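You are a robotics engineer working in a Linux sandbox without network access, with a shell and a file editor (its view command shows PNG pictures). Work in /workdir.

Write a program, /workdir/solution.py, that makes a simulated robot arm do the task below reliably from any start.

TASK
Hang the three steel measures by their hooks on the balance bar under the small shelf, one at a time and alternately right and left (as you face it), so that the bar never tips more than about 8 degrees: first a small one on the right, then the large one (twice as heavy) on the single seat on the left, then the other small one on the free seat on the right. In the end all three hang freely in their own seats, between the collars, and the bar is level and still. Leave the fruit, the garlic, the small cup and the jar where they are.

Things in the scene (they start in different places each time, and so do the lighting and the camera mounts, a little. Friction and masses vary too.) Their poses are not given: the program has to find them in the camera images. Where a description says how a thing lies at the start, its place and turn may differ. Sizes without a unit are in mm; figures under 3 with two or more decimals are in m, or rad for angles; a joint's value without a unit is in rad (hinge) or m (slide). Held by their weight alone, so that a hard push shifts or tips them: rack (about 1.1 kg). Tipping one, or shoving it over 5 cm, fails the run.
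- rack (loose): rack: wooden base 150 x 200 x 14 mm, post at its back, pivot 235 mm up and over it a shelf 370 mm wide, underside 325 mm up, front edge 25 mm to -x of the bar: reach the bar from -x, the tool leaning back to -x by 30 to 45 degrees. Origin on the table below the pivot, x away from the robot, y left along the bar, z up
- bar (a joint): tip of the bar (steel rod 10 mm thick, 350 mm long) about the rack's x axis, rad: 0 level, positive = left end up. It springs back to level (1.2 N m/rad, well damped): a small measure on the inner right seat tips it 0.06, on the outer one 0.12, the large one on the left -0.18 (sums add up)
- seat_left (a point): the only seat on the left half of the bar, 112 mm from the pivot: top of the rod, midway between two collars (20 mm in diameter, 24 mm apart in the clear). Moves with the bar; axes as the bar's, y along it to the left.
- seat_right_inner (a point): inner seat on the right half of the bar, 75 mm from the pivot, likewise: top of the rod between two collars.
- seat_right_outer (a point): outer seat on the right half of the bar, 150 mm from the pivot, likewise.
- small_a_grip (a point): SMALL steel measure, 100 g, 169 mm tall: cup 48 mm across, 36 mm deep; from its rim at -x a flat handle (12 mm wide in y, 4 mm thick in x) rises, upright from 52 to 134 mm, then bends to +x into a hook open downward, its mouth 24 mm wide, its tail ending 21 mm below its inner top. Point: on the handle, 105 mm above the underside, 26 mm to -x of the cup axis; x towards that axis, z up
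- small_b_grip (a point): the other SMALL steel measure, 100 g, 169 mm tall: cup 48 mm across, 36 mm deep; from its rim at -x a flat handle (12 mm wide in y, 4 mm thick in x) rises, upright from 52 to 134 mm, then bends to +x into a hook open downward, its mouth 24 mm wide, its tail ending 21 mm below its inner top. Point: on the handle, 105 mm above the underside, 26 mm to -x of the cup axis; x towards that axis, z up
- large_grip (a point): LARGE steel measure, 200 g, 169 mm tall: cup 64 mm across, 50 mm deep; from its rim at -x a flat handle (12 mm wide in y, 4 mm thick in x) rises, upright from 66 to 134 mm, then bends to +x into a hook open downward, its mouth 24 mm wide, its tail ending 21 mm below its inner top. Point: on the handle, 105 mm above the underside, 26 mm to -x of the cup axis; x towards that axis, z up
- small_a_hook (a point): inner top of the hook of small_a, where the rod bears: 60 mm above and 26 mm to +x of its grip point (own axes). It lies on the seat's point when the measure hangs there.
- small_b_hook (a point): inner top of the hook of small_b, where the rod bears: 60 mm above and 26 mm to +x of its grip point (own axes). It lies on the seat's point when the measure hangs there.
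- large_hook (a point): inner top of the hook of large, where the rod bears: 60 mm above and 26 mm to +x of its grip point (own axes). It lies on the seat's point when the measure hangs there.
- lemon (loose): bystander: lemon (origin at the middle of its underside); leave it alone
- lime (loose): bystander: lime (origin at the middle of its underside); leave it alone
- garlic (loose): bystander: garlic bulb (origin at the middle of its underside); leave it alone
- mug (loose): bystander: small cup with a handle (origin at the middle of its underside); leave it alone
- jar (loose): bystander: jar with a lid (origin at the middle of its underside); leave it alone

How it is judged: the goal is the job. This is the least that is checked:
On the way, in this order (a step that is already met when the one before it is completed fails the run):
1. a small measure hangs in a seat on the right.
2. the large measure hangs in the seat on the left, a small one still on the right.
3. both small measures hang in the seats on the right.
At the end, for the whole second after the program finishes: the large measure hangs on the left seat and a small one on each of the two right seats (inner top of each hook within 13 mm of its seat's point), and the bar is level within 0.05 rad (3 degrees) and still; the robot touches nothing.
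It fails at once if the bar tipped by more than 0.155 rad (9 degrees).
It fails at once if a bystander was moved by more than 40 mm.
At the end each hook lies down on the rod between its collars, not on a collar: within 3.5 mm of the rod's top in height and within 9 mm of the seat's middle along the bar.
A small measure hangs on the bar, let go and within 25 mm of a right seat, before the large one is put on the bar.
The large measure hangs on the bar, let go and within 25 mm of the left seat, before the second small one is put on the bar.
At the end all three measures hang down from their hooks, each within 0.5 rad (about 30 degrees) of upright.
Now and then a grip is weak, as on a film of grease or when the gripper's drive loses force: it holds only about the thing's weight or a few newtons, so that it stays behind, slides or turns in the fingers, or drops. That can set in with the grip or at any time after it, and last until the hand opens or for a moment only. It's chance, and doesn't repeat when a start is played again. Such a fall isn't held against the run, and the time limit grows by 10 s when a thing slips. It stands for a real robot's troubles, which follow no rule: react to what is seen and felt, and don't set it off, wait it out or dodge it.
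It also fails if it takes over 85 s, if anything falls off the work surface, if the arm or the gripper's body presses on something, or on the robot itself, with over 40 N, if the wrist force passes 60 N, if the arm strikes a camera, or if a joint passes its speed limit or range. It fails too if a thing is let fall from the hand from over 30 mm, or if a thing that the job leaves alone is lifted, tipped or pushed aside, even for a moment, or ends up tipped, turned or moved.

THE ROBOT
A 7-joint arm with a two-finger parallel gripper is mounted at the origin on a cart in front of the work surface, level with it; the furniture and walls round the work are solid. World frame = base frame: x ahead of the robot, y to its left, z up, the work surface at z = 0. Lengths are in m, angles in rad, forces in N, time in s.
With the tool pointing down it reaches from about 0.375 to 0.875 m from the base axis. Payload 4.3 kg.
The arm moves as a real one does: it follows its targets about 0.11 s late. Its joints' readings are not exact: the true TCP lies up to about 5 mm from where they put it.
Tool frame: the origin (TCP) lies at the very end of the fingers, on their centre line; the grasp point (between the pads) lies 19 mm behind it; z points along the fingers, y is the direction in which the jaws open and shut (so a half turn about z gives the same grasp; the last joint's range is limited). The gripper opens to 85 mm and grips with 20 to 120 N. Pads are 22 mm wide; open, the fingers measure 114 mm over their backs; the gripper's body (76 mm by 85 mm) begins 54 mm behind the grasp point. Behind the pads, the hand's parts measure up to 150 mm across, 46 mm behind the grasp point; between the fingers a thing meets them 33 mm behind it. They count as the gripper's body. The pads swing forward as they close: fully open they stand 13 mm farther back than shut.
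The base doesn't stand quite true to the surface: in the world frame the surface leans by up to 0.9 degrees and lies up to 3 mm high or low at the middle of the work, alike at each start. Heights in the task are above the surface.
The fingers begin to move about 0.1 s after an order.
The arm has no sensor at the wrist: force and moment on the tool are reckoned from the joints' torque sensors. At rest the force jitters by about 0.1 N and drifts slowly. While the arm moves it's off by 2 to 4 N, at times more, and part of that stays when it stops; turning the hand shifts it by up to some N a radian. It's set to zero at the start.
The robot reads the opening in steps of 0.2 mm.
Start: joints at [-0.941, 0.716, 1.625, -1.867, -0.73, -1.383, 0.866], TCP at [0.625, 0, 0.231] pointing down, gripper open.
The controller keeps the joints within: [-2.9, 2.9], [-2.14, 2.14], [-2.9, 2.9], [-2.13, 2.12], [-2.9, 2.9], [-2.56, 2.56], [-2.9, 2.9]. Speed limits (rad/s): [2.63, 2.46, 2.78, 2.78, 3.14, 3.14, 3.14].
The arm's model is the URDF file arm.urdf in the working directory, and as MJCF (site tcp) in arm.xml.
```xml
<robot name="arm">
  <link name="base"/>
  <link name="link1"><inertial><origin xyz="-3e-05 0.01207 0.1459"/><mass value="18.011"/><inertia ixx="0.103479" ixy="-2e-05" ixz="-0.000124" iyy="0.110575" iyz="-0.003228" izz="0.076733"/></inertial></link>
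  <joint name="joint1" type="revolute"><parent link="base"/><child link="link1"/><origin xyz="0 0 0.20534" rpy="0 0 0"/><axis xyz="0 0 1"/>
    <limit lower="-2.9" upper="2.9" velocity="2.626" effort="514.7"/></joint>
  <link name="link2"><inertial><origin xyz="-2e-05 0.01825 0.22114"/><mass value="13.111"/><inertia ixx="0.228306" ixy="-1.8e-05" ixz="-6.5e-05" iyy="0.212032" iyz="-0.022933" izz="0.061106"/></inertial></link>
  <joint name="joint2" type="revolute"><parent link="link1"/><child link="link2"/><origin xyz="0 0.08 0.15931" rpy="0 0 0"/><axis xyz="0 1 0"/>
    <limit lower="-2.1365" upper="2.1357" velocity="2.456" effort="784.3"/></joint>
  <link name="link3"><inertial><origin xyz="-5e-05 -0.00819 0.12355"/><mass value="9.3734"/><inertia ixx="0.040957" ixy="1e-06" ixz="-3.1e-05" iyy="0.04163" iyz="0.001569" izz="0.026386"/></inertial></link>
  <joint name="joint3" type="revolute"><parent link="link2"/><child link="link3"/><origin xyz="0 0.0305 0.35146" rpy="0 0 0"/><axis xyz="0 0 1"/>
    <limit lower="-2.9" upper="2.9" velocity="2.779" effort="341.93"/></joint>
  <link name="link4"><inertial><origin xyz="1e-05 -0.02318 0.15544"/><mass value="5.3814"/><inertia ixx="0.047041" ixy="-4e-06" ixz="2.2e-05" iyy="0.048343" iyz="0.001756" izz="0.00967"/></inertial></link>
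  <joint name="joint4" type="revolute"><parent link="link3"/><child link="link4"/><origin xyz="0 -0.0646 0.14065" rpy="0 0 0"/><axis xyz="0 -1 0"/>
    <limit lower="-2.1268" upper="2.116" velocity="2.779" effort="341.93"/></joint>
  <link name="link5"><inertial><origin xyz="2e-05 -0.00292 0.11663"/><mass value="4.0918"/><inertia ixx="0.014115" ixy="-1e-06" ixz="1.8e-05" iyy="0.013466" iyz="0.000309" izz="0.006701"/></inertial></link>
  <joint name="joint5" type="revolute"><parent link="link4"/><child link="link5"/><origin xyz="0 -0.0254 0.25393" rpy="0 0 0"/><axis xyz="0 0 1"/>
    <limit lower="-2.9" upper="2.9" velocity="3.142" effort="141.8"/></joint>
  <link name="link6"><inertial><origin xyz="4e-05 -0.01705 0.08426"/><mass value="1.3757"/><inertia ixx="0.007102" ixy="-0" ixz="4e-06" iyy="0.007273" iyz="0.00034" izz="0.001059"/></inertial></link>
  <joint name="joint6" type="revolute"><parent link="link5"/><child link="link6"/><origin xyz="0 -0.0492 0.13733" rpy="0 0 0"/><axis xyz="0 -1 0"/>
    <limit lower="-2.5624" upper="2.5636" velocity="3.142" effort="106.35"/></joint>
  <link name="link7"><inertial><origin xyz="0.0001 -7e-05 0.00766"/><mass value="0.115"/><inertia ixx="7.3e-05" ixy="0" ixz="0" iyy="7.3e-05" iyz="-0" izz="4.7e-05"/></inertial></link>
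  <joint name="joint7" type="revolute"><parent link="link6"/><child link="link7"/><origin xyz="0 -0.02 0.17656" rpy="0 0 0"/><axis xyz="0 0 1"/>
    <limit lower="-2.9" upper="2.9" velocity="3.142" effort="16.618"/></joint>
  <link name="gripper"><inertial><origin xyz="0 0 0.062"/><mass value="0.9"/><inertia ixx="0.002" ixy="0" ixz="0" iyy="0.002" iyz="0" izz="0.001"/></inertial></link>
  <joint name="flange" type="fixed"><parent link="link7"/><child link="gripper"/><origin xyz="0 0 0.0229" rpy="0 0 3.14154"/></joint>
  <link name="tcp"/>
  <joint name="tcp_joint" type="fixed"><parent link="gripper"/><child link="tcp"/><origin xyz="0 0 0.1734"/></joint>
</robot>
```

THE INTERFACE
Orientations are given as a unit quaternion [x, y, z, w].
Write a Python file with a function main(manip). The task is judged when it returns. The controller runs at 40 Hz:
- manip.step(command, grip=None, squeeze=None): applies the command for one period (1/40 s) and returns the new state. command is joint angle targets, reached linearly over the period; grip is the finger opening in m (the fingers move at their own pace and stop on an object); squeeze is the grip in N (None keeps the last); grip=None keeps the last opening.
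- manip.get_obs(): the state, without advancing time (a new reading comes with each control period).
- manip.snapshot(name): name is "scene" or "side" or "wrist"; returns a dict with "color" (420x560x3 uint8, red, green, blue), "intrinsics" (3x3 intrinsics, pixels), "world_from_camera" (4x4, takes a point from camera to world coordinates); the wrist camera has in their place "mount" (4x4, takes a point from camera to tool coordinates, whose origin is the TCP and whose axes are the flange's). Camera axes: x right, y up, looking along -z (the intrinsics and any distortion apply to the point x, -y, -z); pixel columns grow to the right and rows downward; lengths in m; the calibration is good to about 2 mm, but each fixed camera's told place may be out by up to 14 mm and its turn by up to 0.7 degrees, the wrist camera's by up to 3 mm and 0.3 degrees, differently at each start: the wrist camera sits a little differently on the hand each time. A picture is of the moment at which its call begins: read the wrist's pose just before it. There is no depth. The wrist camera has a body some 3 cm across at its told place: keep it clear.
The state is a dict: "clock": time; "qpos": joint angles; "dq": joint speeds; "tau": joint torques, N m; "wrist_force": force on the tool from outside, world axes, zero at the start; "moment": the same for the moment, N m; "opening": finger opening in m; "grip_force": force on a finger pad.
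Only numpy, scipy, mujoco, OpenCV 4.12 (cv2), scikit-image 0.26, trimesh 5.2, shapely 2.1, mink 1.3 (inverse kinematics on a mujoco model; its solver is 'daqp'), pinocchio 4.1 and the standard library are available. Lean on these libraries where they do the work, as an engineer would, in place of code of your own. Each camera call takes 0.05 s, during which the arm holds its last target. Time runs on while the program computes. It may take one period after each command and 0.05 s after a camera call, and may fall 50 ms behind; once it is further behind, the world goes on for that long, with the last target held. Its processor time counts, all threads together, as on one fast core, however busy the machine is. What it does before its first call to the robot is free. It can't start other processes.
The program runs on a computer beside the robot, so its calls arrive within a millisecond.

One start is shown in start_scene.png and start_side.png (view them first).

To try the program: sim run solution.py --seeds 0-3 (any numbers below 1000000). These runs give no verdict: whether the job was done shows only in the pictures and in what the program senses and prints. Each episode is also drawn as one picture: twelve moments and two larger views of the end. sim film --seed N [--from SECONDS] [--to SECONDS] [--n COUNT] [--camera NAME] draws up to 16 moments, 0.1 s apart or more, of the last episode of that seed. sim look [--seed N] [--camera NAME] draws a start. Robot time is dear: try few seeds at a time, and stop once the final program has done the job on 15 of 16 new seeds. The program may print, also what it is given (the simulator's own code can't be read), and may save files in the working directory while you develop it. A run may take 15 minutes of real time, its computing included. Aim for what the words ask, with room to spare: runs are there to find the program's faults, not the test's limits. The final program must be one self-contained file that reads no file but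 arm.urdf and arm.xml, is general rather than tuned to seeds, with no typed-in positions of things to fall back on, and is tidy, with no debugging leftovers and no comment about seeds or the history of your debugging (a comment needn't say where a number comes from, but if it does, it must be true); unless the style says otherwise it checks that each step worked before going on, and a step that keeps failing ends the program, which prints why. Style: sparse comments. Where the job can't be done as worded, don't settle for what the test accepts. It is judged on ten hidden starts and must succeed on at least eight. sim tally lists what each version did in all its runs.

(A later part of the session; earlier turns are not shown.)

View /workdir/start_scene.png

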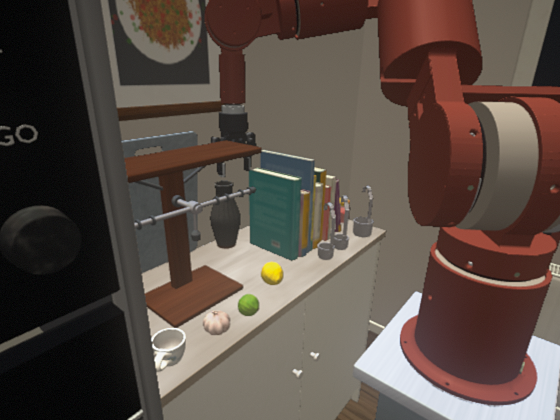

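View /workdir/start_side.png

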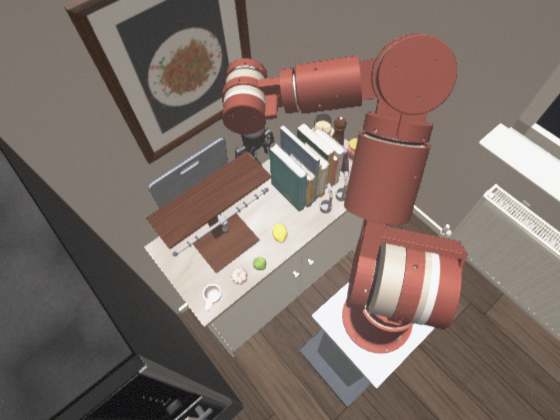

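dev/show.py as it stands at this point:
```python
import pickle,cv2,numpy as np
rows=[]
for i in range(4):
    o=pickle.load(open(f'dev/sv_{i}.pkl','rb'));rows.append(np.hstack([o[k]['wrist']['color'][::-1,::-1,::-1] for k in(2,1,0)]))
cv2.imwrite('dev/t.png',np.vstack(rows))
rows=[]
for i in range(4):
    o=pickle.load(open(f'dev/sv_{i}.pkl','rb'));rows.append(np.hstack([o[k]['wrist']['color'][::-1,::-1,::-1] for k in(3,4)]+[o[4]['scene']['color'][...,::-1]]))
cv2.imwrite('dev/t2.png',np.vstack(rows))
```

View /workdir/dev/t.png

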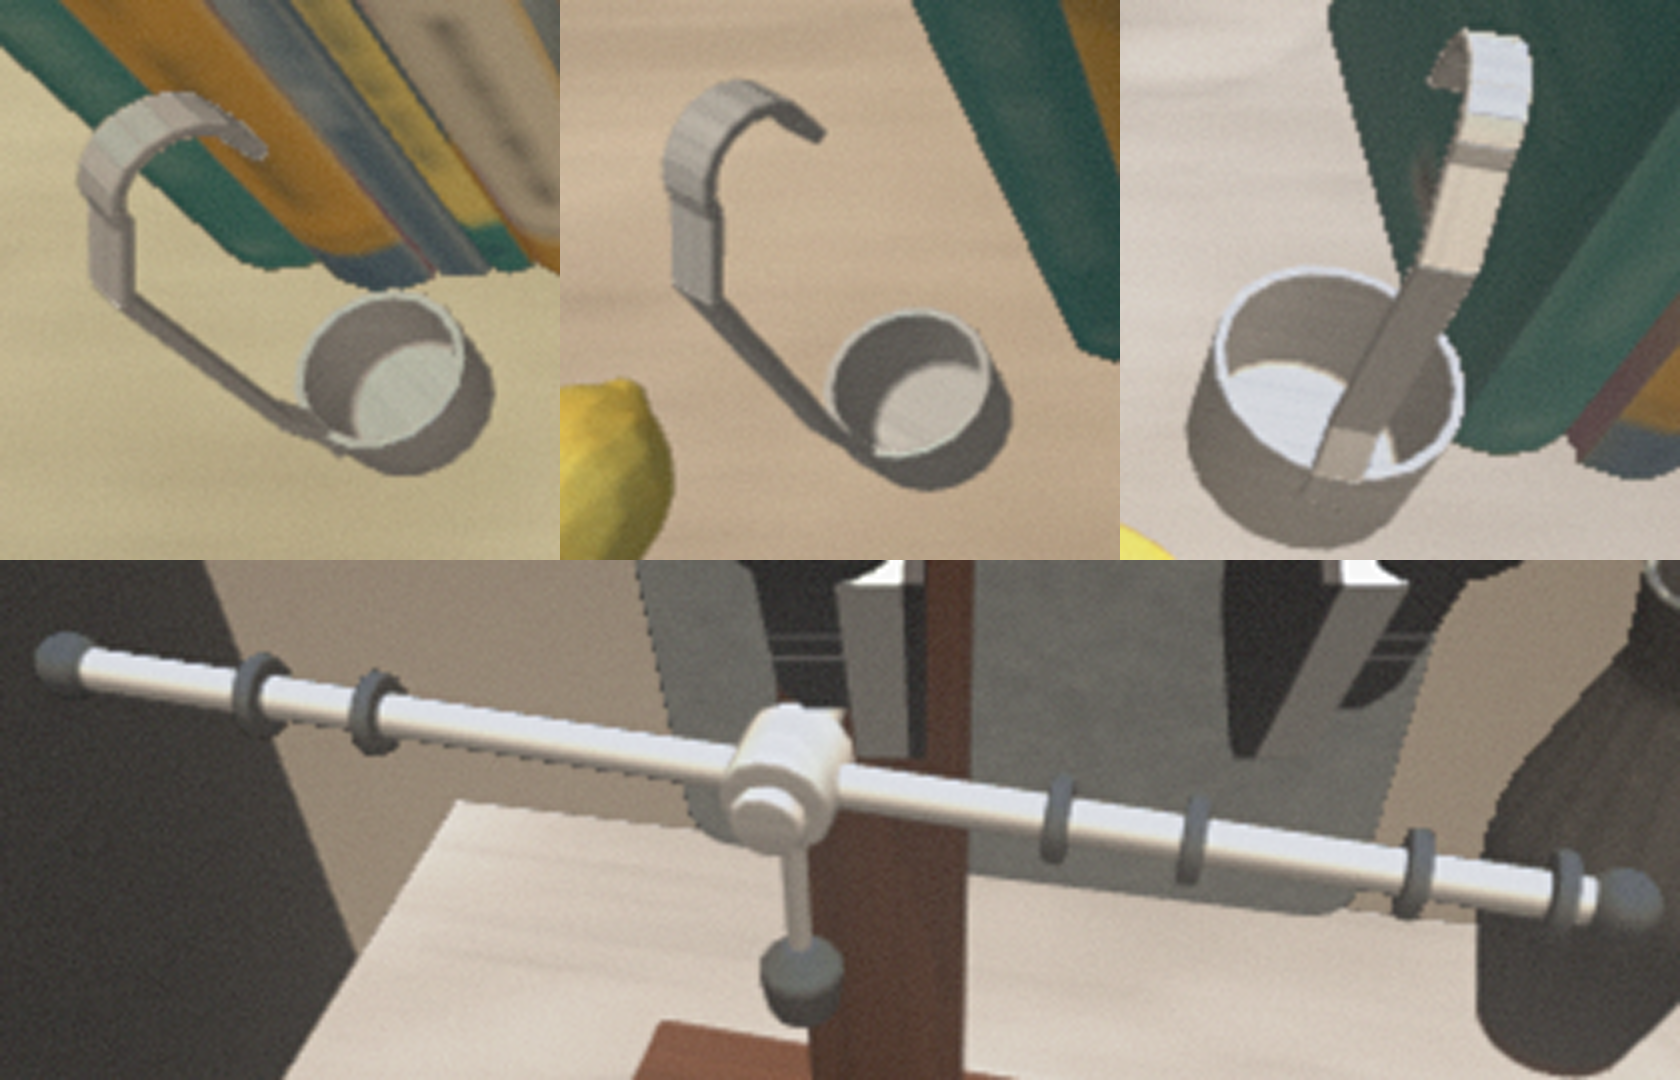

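```bash
cd /workdir; cat > dev/vision.py <<'E'


# ---------------------------------------------------------------- shapes

X, Y, Z = np.eye(3)
HOOK = np.array([0.0, 0.0, 0.165])
PIVOT_HEIGHT, ROD_RADIUS, COLLAR_RADIUS = 0.235, 0.005, 0.010
SEATS = {"outer": -0.150, "inner": -0.075, "left": 0.112}
COLLARS = np.array([seat + side for seat in SEATS.values() for side in (-0.014, 0.014)])
BASE_FRONT, BASE_DEPTH, BASE_WIDTH, BASE_TOP = -0.03, 0.150, 0.200, 0.014


def edges(points, along, brighter=0.0, weight=1.0):
    """Rows of point, direction of the edge, direction to its brighter side (zero if unknown), weight."""
    rows = np.empty((len(points), 10))
    rows[:, :3], rows[:, 3:6], rows[:, 6:9], rows[:, 9] = points, along, brighter, weight
    return rows


def line(a, b, count, **kind):
    a, b = np.array(a), np.array(b)
    return edges(a + np.outer((np.arange(count) + 0.5) / count, b - a), (b - a) / np.linalg.norm(b - a), **kind)


def arc(centre, radius, u, v, angles, outward=0, weight=1.0):
    out = np.outer(np.cos(angles), u) + np.outer(np.sin(angles), v)
    return edges(centre + radius * out, np.cross(np.cross(u, v), out), outward * out, weight)


class Measure:
    """Origin in the middle of the cup's underside, handle at -x."""

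    def __init__(self, name, radius, depth, weight):
        self.name, self.radius, self.depth, self.weight = name, radius, depth, weight
        self.pose = None
        arch = [(-0.014 * np.cos(a), 0.153 + 0.014 * np.sin(a)) for a in np.linspace(0, np.pi, 9)]
        spine = np.array([(0.001 - radius, depth), (-0.026, depth + 0.016), (-0.026, 0.134), (-0.014, 0.148), *arch])
        self.spine = np.insert(spine, 1, 0.0, axis=1)
        self.strip = np.vstack([line(a, b, max(1, round(np.linalg.norm(b - a) / 0.003)))
                                for a, b in zip(self.spine, self.spine[1:])])

    def outline(self, eye):
        facing = np.arctan2(eye[1], eye[0])
        half = np.linspace(-1.35, 1.35, 18)
        r, rim = self.radius, self.depth * Z
        parts = [arc(rim, r, X, Y, facing + half, -1), arc(rim, r - 0.002, X, Y, facing + np.pi + half, 1),
                 arc(rim, r, X, Y, facing + np.pi + half, weight=0.5)]
        if np.hypot(*eye[:2]) > 1.5 * r:
            graze = np.arccos(r / np.hypot(*eye[:2]))
            parts.append(arc(0 * Z, r, X, Y, facing + graze * np.linspace(-0.95, 0.95, 20)))
            for a in (facing - graze, facing + graze):
                foot = r * np.array([np.cos(a), np.sin(a), 0])
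                parts.append(line(foot, foot + rim, 7))
        normal = np.cross(self.strip[:, 3:6], Y)
        front = np.sign(np.sum(normal * (eye - self.strip[:, :3]), axis=1))[:, None]
        for side in (-1, 1):
            rows = self.strip.copy()
            rows[:, :3] += side * 0.006 * Y + 0.002 * normal * front * (-1 if side * eye[1] > 0.006 else 1)
            parts.append(rows)
        return np.vstack(parts)

    def hulls(self):
        ring = arc(0 * Z, self.radius, X, Y, np.linspace(0, 6, 12))[:, :3]
        return [np.vstack([ring, ring + self.depth * Z]), np.vstack([self.spine - 0.007 * Y, self.spine + 0.007 * Y])]


def bar_frame(tilt):
    return pose(PIVOT_HEIGHT * Z, roll=tilt)


def base_outline():
    x0, x1, y = BASE_FRONT, BASE_FRONT + BASE_DEPTH, BASE_WIDTH / 2
    return [line((x0, -y, 0), (x0, y, 0), 24, brighter=-X, weight=0.5),
            line((x1, -y, BASE_TOP), (x1, y, BASE_TOP), 24, brighter=X, weight=0.5)]


def rack_outline(eye, tilt):
    parts = base_outline()
    for side in (-1, 1):
        y, z = side * BASE_WIDTH / 2, 0 if side * eye[1] > BASE_WIDTH / 2 else BASE_TOP
        parts.append(line((BASE_FRONT, y, z), (BASE_FRONT + BASE_DEPTH, y, z), 14, brighter=side * Y, weight=0.5))
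    bar = bar_frame(tilt)
    eye = apply(np.linalg.inv(bar), eye)
    toward = eye * (1, 0, 1) / np.hypot(eye[0], eye[2])
    across = np.cross(Y, toward)
    on_bar = []
    for side in (-1, 1):
        rod = line(-0.166 * Y + side * ROD_RADIUS * across, 0.166 * Y + side * ROD_RADIUS * across, 70)
        on_bar.append(rod[(np.abs(rod[:, 1]) > 0.02) & (np.abs(rod[:, 1, None] - COLLARS).min(axis=1) > 0.006)])
    for y in COLLARS:
        for side in (-1, 1):
            face = y + side * 0.002
            radius = ROD_RADIUS if side * (eye[1] - face) > 0 else COLLAR_RADIUS
            rows = arc(face * Y, radius, toward, across, np.linspace(-0.6, 0.6, 4) * ROD_RADIUS / radius, weight=2)
            rows[:, 6:9] = side * Y
            on_bar.append(rows)
    rows = np.vstack(on_bar)
    rows[:, :9] = (rows[:, :9].reshape(-1, 3) @ bar[:3, :3].T).reshape(-1, 9)
    rows[:, :3] += bar[:3, 3]
    return np.vstack(parts + [rows])


# ---------------------------------------------------------------- vision

FINGER_OUTLINE = np.array([(0.012, 0.030, 0.003), (0.016, 0.036, -0.028), (0.018, 0.052, -0.036),
                           (0.018, 0.076, -0.075), (0.018, 0.076, -0.1)])


class View:
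    """A wrist picture with the pose it was taken from."""

    def __init__(self, shot, tcp):
        self.tcp, self.K = tcp, np.array(shot["intrinsics"])
        self.camera = tcp @ np.array(shot["mount"]) @ np.diag([1.0, -1, -1, 1])
        self.eye = self.camera[:3, 3]
        self.image = cv2.GaussianBlur(np.float32(shot["color"]), (0, 0), 0.7)
        self.free = np.zeros(self.image.shape[:2], np.uint8)
        self.free[3:-3, 3:-3] = 1
        fingers = np.vstack([FINGER_OUTLINE, FINGER_OUTLINE[::-1] * (1, -1, 1)])
        cv2.fillPoly(self.free, [np.int32(self.project(apply(tcp, fingers)))], 0)

    def project(self, points):
        c = (points - self.eye) @ self.camera[:3, :3]
        return c[..., :2] / np.maximum(c[..., 2:], 1e-3) * self.K[0, 0] + self.K[:2, 2]

    def hide(self, measure, T):
        for hull in measure.hulls():
            polygon = cv2.convexHull(np.int32(self.project(apply(T, hull))))
            cv2.fillConvexPoly(self.free, polygon, 0)
            cv2.polylines(self.free, [polygon], True, 0, 7)

    @staticmethod
    def sample(image, pixels, mode=cv2.INTER_LINEAR):
        return cv2.remap(image, np.float32(pixels), None, mode)

    def profiles(self, rows, T, reach):
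        """For the visible edge rows: pixel, normal, and edge strength along the normal."""
        points = apply(T, rows[:, :3])
        pixels = self.project(points)
        along = self.project(points + 1e-3 * rows[:, 3:6] @ T[:3, :3].T) - pixels
        normals = along[:, ::-1] * (1, -1) / (np.linalg.norm(along, axis=1, keepdims=True) + 1e-9)
        polarity = np.sign(np.sum((self.project(points + 1e-3 * rows[:, 6:9] @ T[:3, :3].T) - pixels) * normals, 1))
        keep = self.sample(self.free, pixels[None], cv2.INTER_NEAREST)[0] > 0
        if not keep.any():
            return rows[keep], pixels[keep], normals[keep], np.zeros((0, 4 * reach + 3))
        rows, pixels, normals, polarity = rows[keep], pixels[keep], normals[keep], polarity[keep, None]
        offsets = np.arange(-2 * reach - 2, 2 * reach + 3) / 2
        colours = self.sample(self.image, pixels[:, None] + offsets[:, None] * normals[:, None])
        slope = colours[:, 2:] - colours[:, :-2]
        strength = np.sqrt(np.mean(slope ** 2, axis=2))
        return rows, pixels, normals, np.where(polarity * slope.sum(axis=2) < 0, 0, strength)

    def match(self, rows, T, reach):
        """Nearest strong edge for each row: (rows found, their pixels, normals, offsets, count of visible rows)."""
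        rows, pixels, normals, strength = self.profiles(rows, T, reach)
        offsets = np.arange(-2 * reach, 2 * reach + 1) / 2
        before, middle, after = strength[:, :-2], strength[:, 1:-1], strength[:, 2:]
        merit = np.where((middle > before) & (middle >= after) & (middle > 3), middle / (middle + 12), 0)
        merit = merit * np.exp(-0.5 * (offsets / reach) ** 2)
        best = np.arange(len(rows)), merit.argmax(axis=1)
        shift = offsets[best[1]] + 0.25 * (before - after)[best] / ((before - 2 * middle + after)[best] - 1e-6)
        found = merit[best] > 0
        return rows[found], (pixels + shift[:, None] * normals)[found], normals[found], shift[found], len(rows)

    def support(self, rows, T):
        """Sum of the evidence for an outline at pose T, and the number of its rows in sight."""
        strength = self.profiles(rows, T, 1)[3].max(axis=1)
        return np.sum(strength / (strength + 10)), len(strength)


def twist(p):
    T = np.eye(4)
    T[:3, :3], T[:3, 3] = cv2.Rodrigues(np.array(p[3:6], float))[0], p[:3]
    return T


def fit(views, outline, start, spread, reaches=(6, 4, 2, 2), about=(0, 0, 0)):
    """Fit a pose to picture edges; returns it with the share of the visible outline that lies on an edge.

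    `spread` is the prior's standard deviation for shifts along and turns about the thing's own axes.
    """
    centre, uncentre, spread = pose(about), pose(-np.array(about)), np.array(spread)
    p = np.zeros(6)

    def place(p):
        return start @ centre @ twist(p) @ uncentre

    def matches(reach):
        T = place(p)
        return [view.match(outline(apply(np.linalg.inv(T), view.eye)), T, reach) for view in views]

    def misfit(p):
        T = place(p)
        return np.concatenate([np.sum((view.project(apply(T, rows[:, :3])) - pixels) * normals, axis=1)
                               for view, (rows, pixels, normals, _, _) in zip(views, found)])

    for reach in reaches:
        found = matches(reach)
        trust = np.concatenate([rows[:, 9] for rows, *_ in found])
        error = misfit(p)
        J = np.column_stack([(misfit(p + 1e-5 * e) - error) / 1e-5 for e in np.eye(6)])
        step = np.zeros(6)
        for _ in range(4):
            weight = 0.3 * trust / (1 + ((error + J @ step) / (0.3 * reach)) ** 2)
            step = -np.linalg.solve(J.T * weight @ J + np.diag(spread ** -2), J.T * weight @ error + p / spread ** 2)
        p = p + step
    found = matches(2)
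    on_edge = sum(np.sum(np.abs(shift) < 1) for *_, shift, _ in found)
    return place(p), on_edge / max(sum(count for *_, count in found), 40)


def plan_view(view, image, xs, ys, z, mode=cv2.INTER_LINEAR):
    grid = np.stack(np.broadcast_arrays(xs[:, None], ys[None], z), axis=-1)
    return view.sample(image, view.project(grid), mode)


def ring_votes(views, xs, ys, measure):
    """Map of how well a circle of the cup's radius, at the height of its rim, follows edges."""
    cell = xs[1] - xs[0]
    half = int(measure.radius / cell) + 4
    dx, dy = np.mgrid[-half:half + 1, -half:half + 1] * cell
    ring = np.exp(-0.5 * ((np.hypot(dx, dy) - measure.radius + 0.001) / 0.0015) ** 2)
    ring, angle = ring / ring.sum(), 2 * np.arctan2(dy, dx)
    field, sight = np.zeros((len(xs), len(ys)), complex), 0.5
    for view in views:
        grey = plan_view(view, view.image.mean(axis=2), xs, ys, measure.depth)
        free = plan_view(view, view.free, xs, ys, measure.depth, cv2.INTER_NEAREST)
        gx, gy = np.gradient(grey)
        field += free * (gx + 1j * gy) ** 2 / (gx ** 2 + gy ** 2 + 30)
        sight = sight + free
    field /= sight
    return (cv2.filter2D(field.real.copy(), -1, ring * np.cos(angle))
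            + cv2.filter2D(field.imag.copy(), -1, ring * np.sin(angle)))


STANDING = (0.01, 0.01, 0.005, 0.012, 0.012, 0.2)


def find_standing(views, measure, count):
    """Poses of up to `count` upright measures of one size, best first."""
    xs, ys = np.arange(0.33, 0.66, 0.002), np.arange(-0.48, 0.2, 0.002)
    votes = ring_votes(views, xs, ys, measure)
    found = []
    for _ in range(count + 3):
        i, j = np.unravel_index(votes.argmax(), votes.shape)
        cv2.circle(votes, (int(j), int(i)), 15, -1, -1)

        def handle_support(T):
            eyes = (apply(np.linalg.inv(T), view.eye) for view in views)
            sums = np.sum([view.support(measure.outline(eye)[-2 * len(measure.strip):], T)
                           for view, eye in zip(views, eyes)], axis=0)
            return sums[0] / (sums[1] + 20)

        guess = max((pose((xs[i], ys[j], 0), yaw) for yaw in np.arange(-1.5, 1.0, 0.14)), key=handle_support)
        found.append(fit(views, measure.outline, guess, STANDING, (5, 4, 3, 2, 2)))
    return sorted(found, key=lambda f: -f[1])


def find_rack(view):
    """Rough pose of the rack from the front of its dark wooden base."""
    xs, ys = np.arange(0.38, 0.68, 0.002), np.arange(0.0, 0.46, 0.002)
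    red, green, blue = np.moveaxis(plan_view(view, view.image, xs, ys, BASE_TOP / 2), 2, 0)
    wood = np.float32((red > 1.35 * green) & (red > 1.5 * blue) & (green < 110))
    dx, dy = np.mgrid[-60:61, -60:61] * 0.002
    best = []
    for yaw in np.arange(-0.36, 0.37, 0.04):
        u, v = dx * np.cos(yaw) + dy * np.sin(yaw) - BASE_FRONT, np.abs(dy * np.cos(yaw) - dx * np.sin(yaw))
        inside = (u > 0) & (u < 0.08) & (v < BASE_WIDTH / 2)
        around = (u > -0.015) & (u < 0.08) & (v < BASE_WIDTH / 2 + 0.015) & ~inside
        votes = cv2.filter2D(wood, -1, np.float32(inside / inside.sum() - around / around.sum()))
        i, j = np.unravel_index(votes.argmax(), votes.shape)
        best.append((votes[i, j], xs[i], ys[j], yaw))
    _, x, y, yaw = max(best)
    return pose((x, y, 0), yaw)
E
cat > dev/dbg.py <<'E'
import pickle,time
np.set_printoptions(precision=4,suppress=True,linewidth=170)
def desc(T):return np.r_[T[:3,3],Rotation.from_matrix(T[:3,:3]).as_euler('ZYX')]
def overlay(view,items,s=3):
    im=cv2.resize(np.uint8(view.image[...,::-1]*(.6+.4*view.free[...,None])),None,fx=s,fy=s,interpolation=cv2.INTER_CUBIC)
    for outline,T in items:
        for u,v in (view.project(apply(T,outline(apply(np.linalg.inv(T),view.eye))[:,:3]))+.5)*s-.5:
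            if abs(u)<5000 and abs(v)<5000:cv2.circle(im,(int(round(u)),int(round(v))),1,(0,0,255),-1)
    return im[::-1,::-1]
E
cat > dev/t7.py <<'E'
if __name__=='__main__':
  for i in range(4):
    o=pickle.load(open(f'dev/sv_{i}.pkl','rb'));V=[View(v['wrist'],v['T']) for v in o];items=[]
    for m,n in((Measure('l',.032,.05,2),1),(Measure('s',.024,.036,1),2)):
        t=time.process_time();f=find_standing(V[:3],m,n);print(i,m.name,time.process_time()-t)
        for T,s in f:print('  ',desc(T),round(s,2))
        items+=[(m.outline,T) for T,s in f[:n]]
    t=time.process_time();R=find_rack(V[3]);print('rack',desc(R),time.process_time()-t)
    # triangulate base offset
    for bf in(-.02,-.025,-.03,-.035,-.04):
        R0=R@pose((-.03-bf,0,0));BASE_FRONT=bf
        R2,s=fit(V[3:],lambda e:rack_outline(e,0),R0,(.01,.01,.005,.012,.012,.05),(10,8,6,4,2,2));print(bf,desc(R2),s)
    BASE_FRONT=-.03
    R2,s=fit(V[3:],lambda e:rack_outline(e,0),R,(.01,.01,.005,.012,.012,.05),(10,8,6,4,2,2))
    items.append((lambda e:rack_outline(e,0),R2))
    if i==2:cv2.imwrite('dev/t.png',np.vstack([overlay(V[1],items)[200:900],overlay(V[3],items)]))
E
cat dev/motion.py dev/vision.py dev/dbg.py dev/t7.py > dev/x.py; python dev/x.py
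```

View /workdir/dev/t.png

```text
0 l 0.2932858009999999
   [ 0.4289 -0.3934  0.0059 -0.4874 -0.0042 -0.0072] 0.68
   [ 0.5539 -0.4347  0.0007  0.4878 -0.0012 -0.0007] 0.47
   [ 0.4038  0.1369  0.0008  0.0889 -0.0027 -0.0071] 0.16
   [ 0.4151  0.066  -0.0031 -0.5161 -0.0015  0.0002] 0.15
0 s 0.38106119399999994
   [ 0.4516 -0.0275  0.0047 -0.533   0.0011 -0.0112] 0.6
   [ 0.4159 -0.2125  0.0062 -0.577  -0.0062 -0.0066] 0.59
   [ 0.4258 -0.3923  0.0033 -0.5087  0.0074 -0.0075] 0.49
   [ 0.414   0.1526 -0.0018  0.0896  0.0015  0.009 ] 0.31
   [ 0.4304  0.0693  0.0035  0.9442  0.0026 -0.0026] 0.24
rack [ 0.534  0.252  0.    -0.2    0.     0.   ] 0.09417596599999989
-0.02 [ 0.5256  0.252  -0.0012 -0.188   0.0027  0.0078] 0.6325581395348837
-0.025 [ 0.5287  0.2503  0.0018 -0.1887  0.0119  0.0015] 0.8108108108108109
-0.03 [ 0.5351  0.2501 -0.0007 -0.1896  0.0037  0.006 ] 0.8032786885245902
-0.035 [ 0.5383  0.2483  0.0021 -0.188   0.0116  0.0008] 0.8160919540229885
-0.04 [ 0.543   0.2472  0.0023 -0.1882  0.0128  0.001 ] 0.8511904761904762
1 l 0.34362045499999994
   [ 0.4205 -0.2552  0.0038 -0.7687 -0.0092 -0.002 ] 0.6
   [ 0.5487 -0.4415  0.0013  0.5781 -0.0031  0.0006] 0.41
   [ 0.4121  0.0454 -0.0008 -0.7373 -0.0093 -0.0001] 0.21
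   [ 0.4206  0.1398  0.0009  0.8881 -0.      0.0012] 0.13
1 s 0.41798086700000026
   [ 0.406  -0.364   0.0041 -0.6406 -0.0068 -0.0042] 0.67
   [ 0.4278 -0.1388  0.0033 -0.7244 -0.0087 -0.0041] 0.56
   [ 0.4152 -0.2573  0.0057 -0.8943  0.0049 -0.0234] 0.47
   [0.4176 0.1528 0.0017 0.2709 0.0014 0.0057] 0.28
   [ 0.4169  0.0531  0.0076 -0.4981  0.0033  0.0006] 0.25
rack [ 0.51   0.206  0.    -0.12   0.     0.   ] 0.0760461539999997
-0.02 [ 0.4995  0.2053  0.0032 -0.1153  0.0257 -0.    ] 0.6462093862815884
-0.025 [ 0.5066  0.2051 -0.0005 -0.1153  0.0171 -0.0005] 0.6505576208178439
-0.03 [ 0.5123  0.2049 -0.0019 -0.1226  0.0064  0.002 ] 0.6615384615384615
-0.035 [ 0.5146  0.2041  0.003  -0.1279  0.0196 -0.0007] 0.7477876106194691
-0.04 [ 0.5196  0.2034  0.0019 -0.1295  0.0041 -0.0007] 0.6991150442477876
2 l 0.3117821270000003
   [ 0.4729 -0.025   0.0054 -0.2077 -0.0036 -0.0103] 0.61
   [ 0.5558 -0.4476  0.0009  0.4559 -0.0024  0.0007] 0.45
   [ 0.5171 -0.4099 -0.0067  0.7187  0.0031  0.0009] 0.29
   [ 0.4094  0.0425 -0.0058 -0.981  -0.0007  0.0041] 0.19
2 s 0.4243975650000005
   [ 0.4199 -0.3296  0.0076 -0.485  -0.0042 -0.0031] 0.64
   [ 0.4098 -0.2463  0.0062 -0.557  -0.0085 -0.0041] 0.61
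   [ 0.617   0.0246 -0.001   0.3593  0.0005  0.001 ] 0.37
   [0.4062 0.1499 0.0004 0.2517 0.0006 0.0012] 0.28
   [ 0.4064  0.0359 -0.0004 -0.5767  0.0024 -0.0007] 0.23
rack [ 0.5   0.23  0.   -0.04  0.    0.  ] 0.08278976899999968
-0.02 [ 0.4894  0.2282  0.0043 -0.0293  0.0289  0.0017] 0.5562913907284768
-0.025 [ 0.4964  0.2287  0.0009 -0.0376  0.0218  0.0046] 0.56
-0.03 [ 0.5012  0.2287 -0.     -0.0357  0.0063  0.0053] 0.6146179401993356
-0.035 [ 0.5066  0.2288 -0.0016 -0.0353 -0.0088  0.0064] 0.5946843853820598
-0.04 [ 0.5065  0.2274  0.0088 -0.0268 -0.0026 -0.0013] 0.5362318840579711
3 l 0.3346809749999995
   [ 0.429  -0.1441  0.0056 -0.6304 -0.0134  0.0029] 0.61
   [ 0.5546 -0.44   -0.0001  0.4026 -0.0004  0.0003] 0.51
   [ 0.5119 -0.3988 -0.001   0.7712  0.0046  0.0006] 0.31
   [ 0.4375  0.0298 -0.0012  0.8414  0.0006 -0.0033] 0.15
3 s 0.4117272740000004
   [ 0.4186 -0.4004  0.0047 -0.9145 -0.0049  0.0032] 0.67
   [ 0.4012 -0.2385  0.0057 -0.3541 -0.0144  0.0004] 0.55
   [ 0.4255 -0.1442  0.0049 -0.6737  0.0112 -0.0099] 0.45
   [ 0.4537  0.1681  0.0002  0.1835 -0.0019 -0.0001] 0.26
   [ 0.4283  0.034   0.0003  1.0205  0.     -0.0046] 0.18
rack [0.536 0.304 0.    0.08  0.    0.   ] 0.08310742499999968
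-0.02 [0.5269 0.3013 0.0045 0.0826 0.0266 0.0134] 0.6747572815533981
-0.025 [0.5322 0.3022 0.0033 0.0829 0.0185 0.0075] 0.7647058823529411
-0.03 [0.5381 0.3037 0.0015 0.0806 0.0089 0.0016] 0.7586206896551724
-0.035 [ 0.5393  0.3031  0.0072  0.071   0.0197 -0.0017] 0.7397959183673469
-0.04 [ 0.5453  0.3037  0.0059  0.0706  0.0106 -0.012 ] 0.6615384615384615
```

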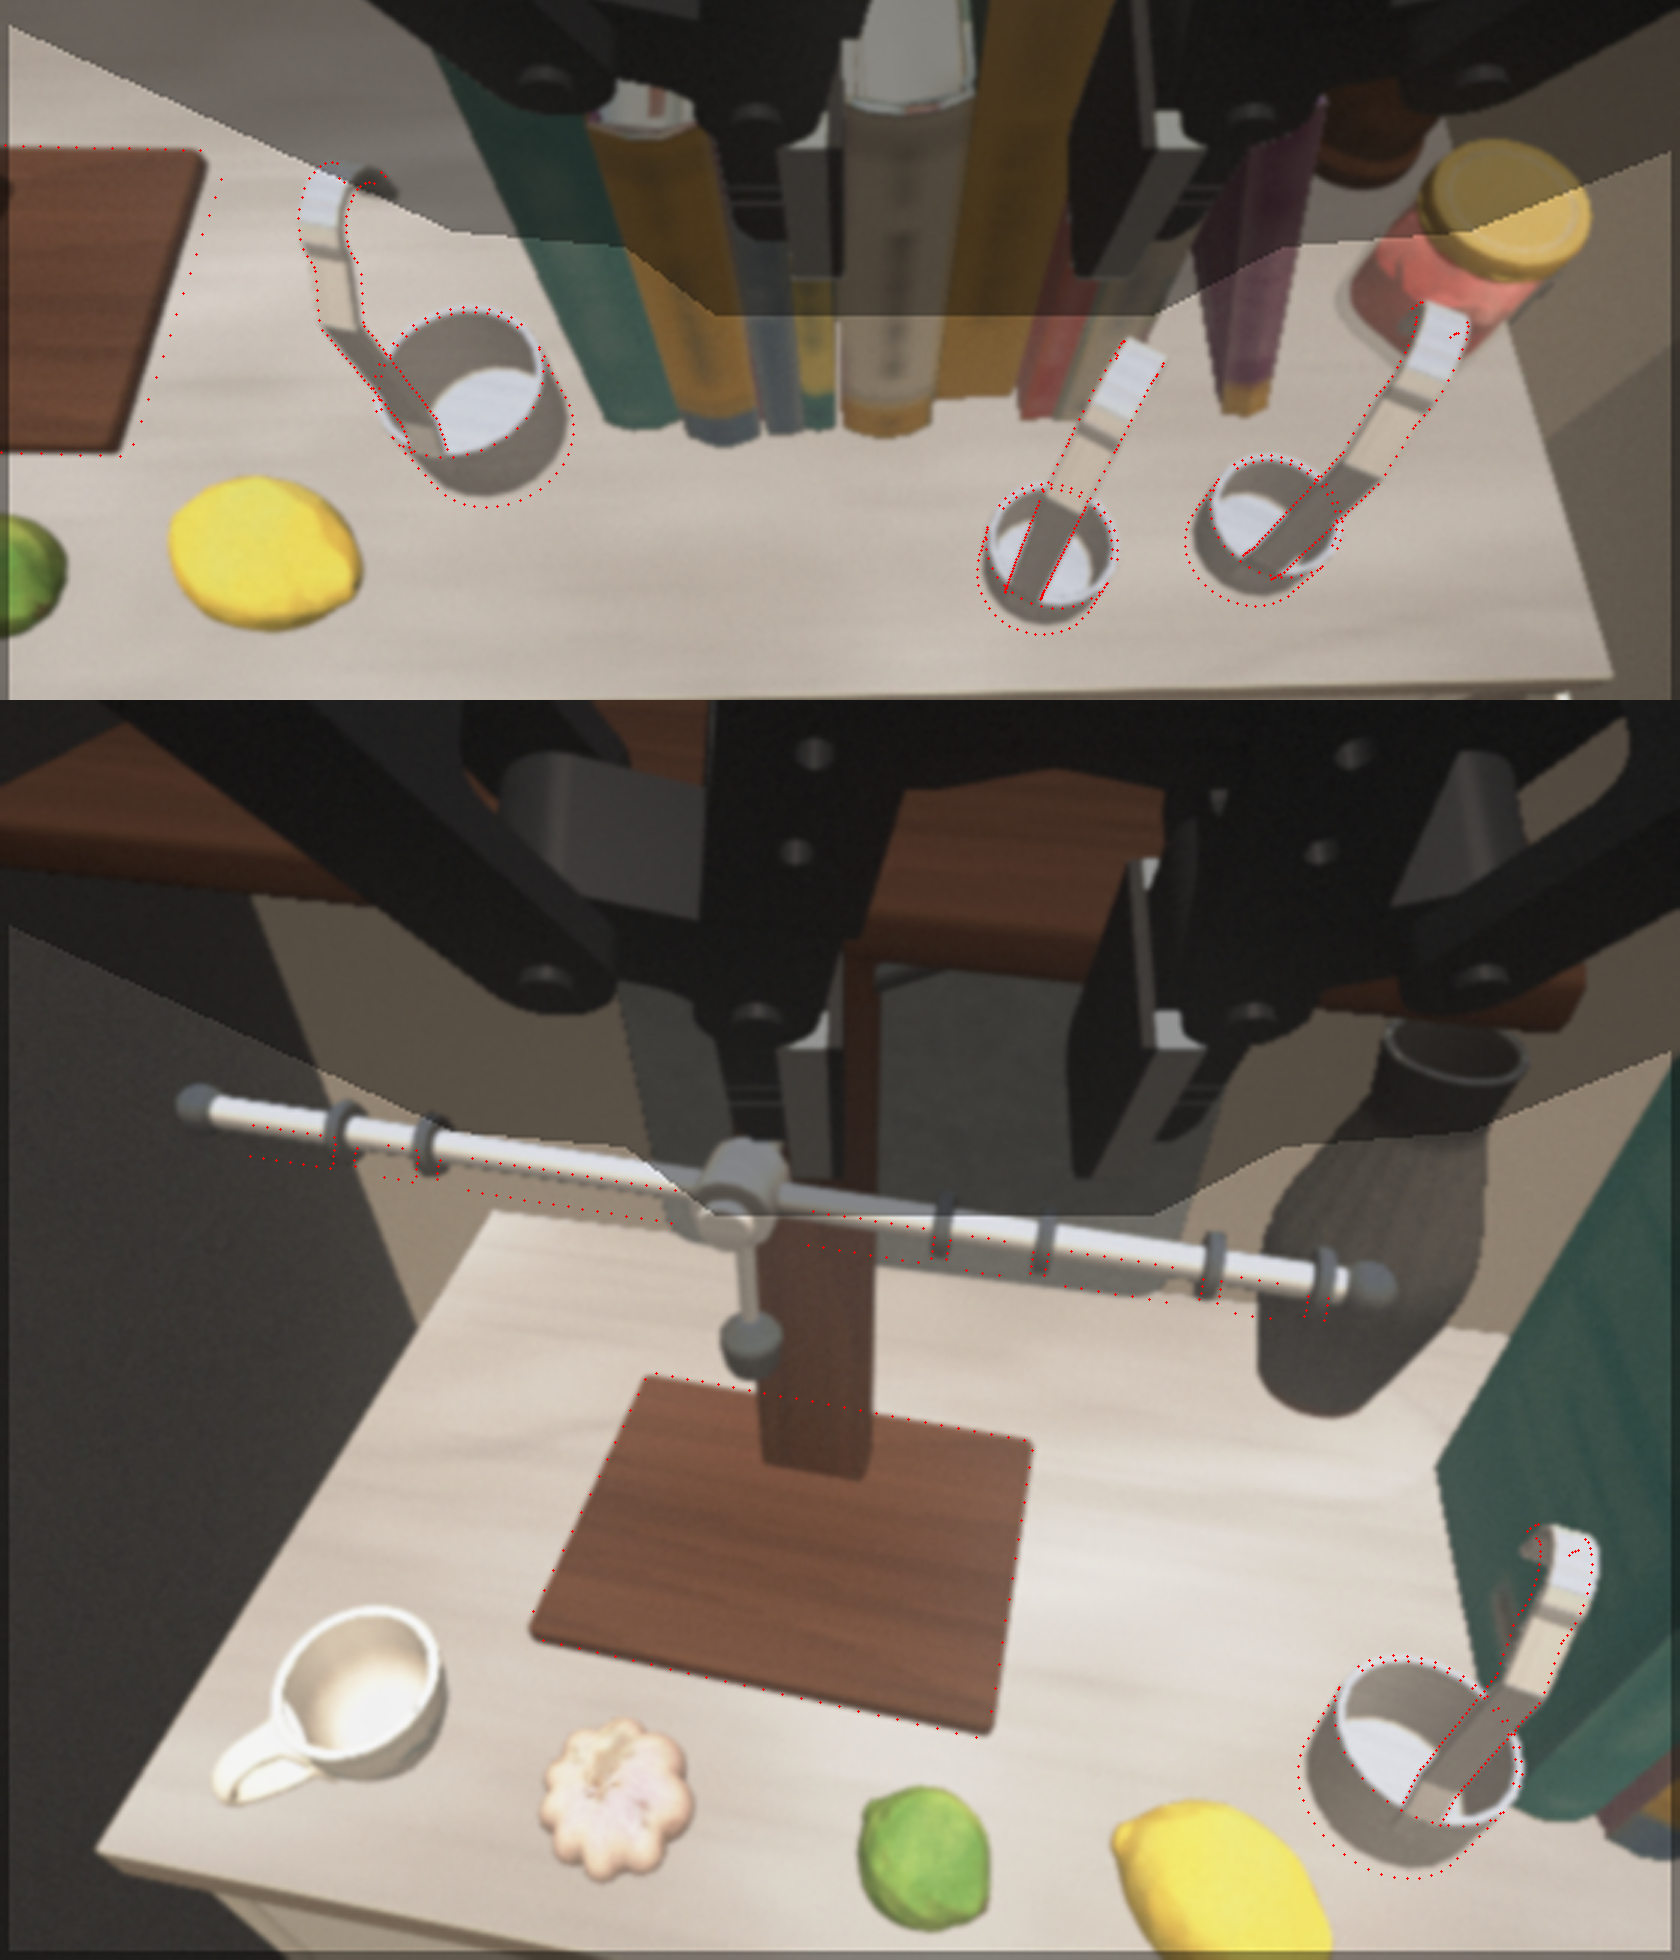

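```bash
cd /workdir; python - <<'E'
s=open('dev/vision.py').read()
s=s.replace("arc(0 * Z, r, X, Y, facing + graze","arc(0 * Z, self.foot, X, Y, facing + graze")
s=s.replace("""                foot = r * np.array([np.cos(a), np.sin(a), 0])
                parts.append(line(foot, foot + rim, 7))""","""                out = np.array([np.cos(a), np.sin(a), 0])
                parts.append(line(self.foot * out, r * out + rim, 7))""")
s=s.replace("        self.pose = None\n","        self.foot = 0.9 * radius\n        self.pose = None\n")
open('dev/vision.py','w').write(s)
E
cat > dev/t8.py <<'E'
if __name__=='__main__':
  data=[]
  for i in range(4):
    o=pickle.load(open(f'dev/sv_{i}.pkl','rb'));V=[View(v['wrist'],v['T']) for v in o]
    for m,n in((Measure('l',.032,.05,2),1),(Measure('s',.024,.036,1),2)):
        data+=[(V,m.name,T) for T,s in find_standing(V[:3],m,n)[:n]]
  for nm,r,d in(('l',.032,.05),('s',.024,.036)):
   for dr in(-.001,0,.001):
    for dd in(0,.002,.004):
     row=[]
     for f in(.84,.88,.92,.96):
      m=Measure(nm,r+dr,d+dd,1);m.foot=f*r
      F=[fit(V[:3],m.outline,T,STANDING,(3,2,2)) for V,n,T in data if n==nm]
      row.append('%.3f z%.1f'%(np.mean([s for _,s in F]),1e3*np.mean([T[2,3] for T,_ in F])))
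     print(nm,dr,dd,row)
  for i in range(4):
    o=pickle.load(open(f'dev/sv_{i}.pkl','rb'));V=[View(v['wrist'],v['T']) for v in o];R=find_rack(V[3])
    sp=(.02,.02,.01,.02,.02,.05)
    Rb,s=fit(V[1:],lambda e:rack_outline(e,0)[:76],R,sp,(10,8,6,4,2,2));print('base',desc(Rb),s)
    c=max((fit(V[2:],lambda e:rack_outline(e,0)[76:],Rb@pose((dx,0,0)),(.02,.02,.02,.02,1e-4,.05),(4,4,2,2)) for dx in(0,.005,.01,.015,.02)),key=lambda f:f[1]);print(' bar',desc(c[0]),c[1],'rel',apply(np.linalg.inv(Rb),apply(c[0],.235*Z)))
E
cat dev/motion.py dev/vision.py dev/dbg.py dev/t8.py > dev/x.py; python dev/x.py
```

```text
l -0.001 0 ['0.657 z5.7', '0.675 z5.9', '0.671 z5.9', '0.652 z5.7']
l -0.001 0.002 ['0.640 z4.8', '0.633 z5.0', '0.624 z4.9', '0.613 z4.7']
l -0.001 0.004 ['0.591 z3.8', '0.583 z3.8', '0.582 z3.8', '0.566 z3.5']
l 0 0 ['0.650 z5.6', '0.676 z5.7', '0.683 z5.6', '0.673 z5.5']
l 0 0.002 ['0.636 z4.7', '0.655 z4.8', '0.647 z4.7', '0.636 z4.5']
l 0 0.004 ['0.605 z3.7', '0.612 z3.9', '0.599 z3.9', '0.595 z3.7']
l 0.001 0 ['0.570 z5.2', '0.602 z5.3', '0.626 z5.8', '0.607 z6.4']
l 0.001 0.002 ['0.570 z5.0', '0.590 z5.4', '0.601 z5.8', '0.579 z6.3']
l 0.001 0.004 ['0.553 z4.7', '0.565 z5.0', '0.582 z5.8', '0.567 z6.1']
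s -0.001 0 ['0.677 z5.7', '0.676 z5.8', '0.662 z5.8', '0.631 z5.7']
s -0.001 0.002 ['0.648 z5.1', '0.646 z5.2', '0.635 z5.1', '0.608 z4.9']
s -0.001 0.004 ['0.618 z4.7', '0.617 z4.9', '0.603 z5.1', '0.586 z4.9']
s 0 0 ['0.660 z5.6', '0.666 z5.8', '0.672 z5.9', '0.647 z5.7']
s 0 0.002 ['0.648 z5.1', '0.651 z5.4', '0.652 z5.5', '0.624 z5.3']
s 0 0.004 ['0.618 z4.8', '0.623 z5.1', '0.616 z5.3', '0.587 z5.2']
s 0.001 0 ['0.605 z5.8', '0.609 z6.1', '0.613 z6.5', '0.602 z6.8']
s 0.001 0.002 ['0.599 z6.1', '0.605 z6.4', '0.613 z6.6', '0.601 z6.8']
s 0.001 0.004 ['0.597 z6.0', '0.608 z6.2', '0.609 z6.4', '0.586 z6.6']
base [ 0.5325  0.25    0.0035 -0.1966  0.0143 -0.0125] 0.8136363636363636
 bar [ 0.5284  0.2464  0.0097 -0.2077  0.0141 -0.0133] 0.525 rel [-0.0034 -0.0042  0.2411]
base [ 0.5091  0.2046  0.0025 -0.1178  0.0189 -0.0085] 0.8057851239669421
 bar [ 0.5148  0.2033  0.0031 -0.1362  0.0188 -0.0045] 0.75 rel [ 0.0058 -0.0016  0.2358]
base [ 0.4988  0.2278  0.0038 -0.0233  0.0158  0.0024] 0.8008298755186722
 bar [ 0.5007  0.2309  0.0079 -0.0263  0.0158  0.0143] 0.7906976744186046 rel [0.0018 0.0003 0.2391]
base [0.5382 0.3037 0.0013 0.0823 0.0122 0.0018] 0.7860696517412935
 bar [0.5372 0.2984 0.0093 0.0783 0.0122 0.0118] 0.7857142857142857 rel [-0.0015 -0.0076  0.243 ]
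```

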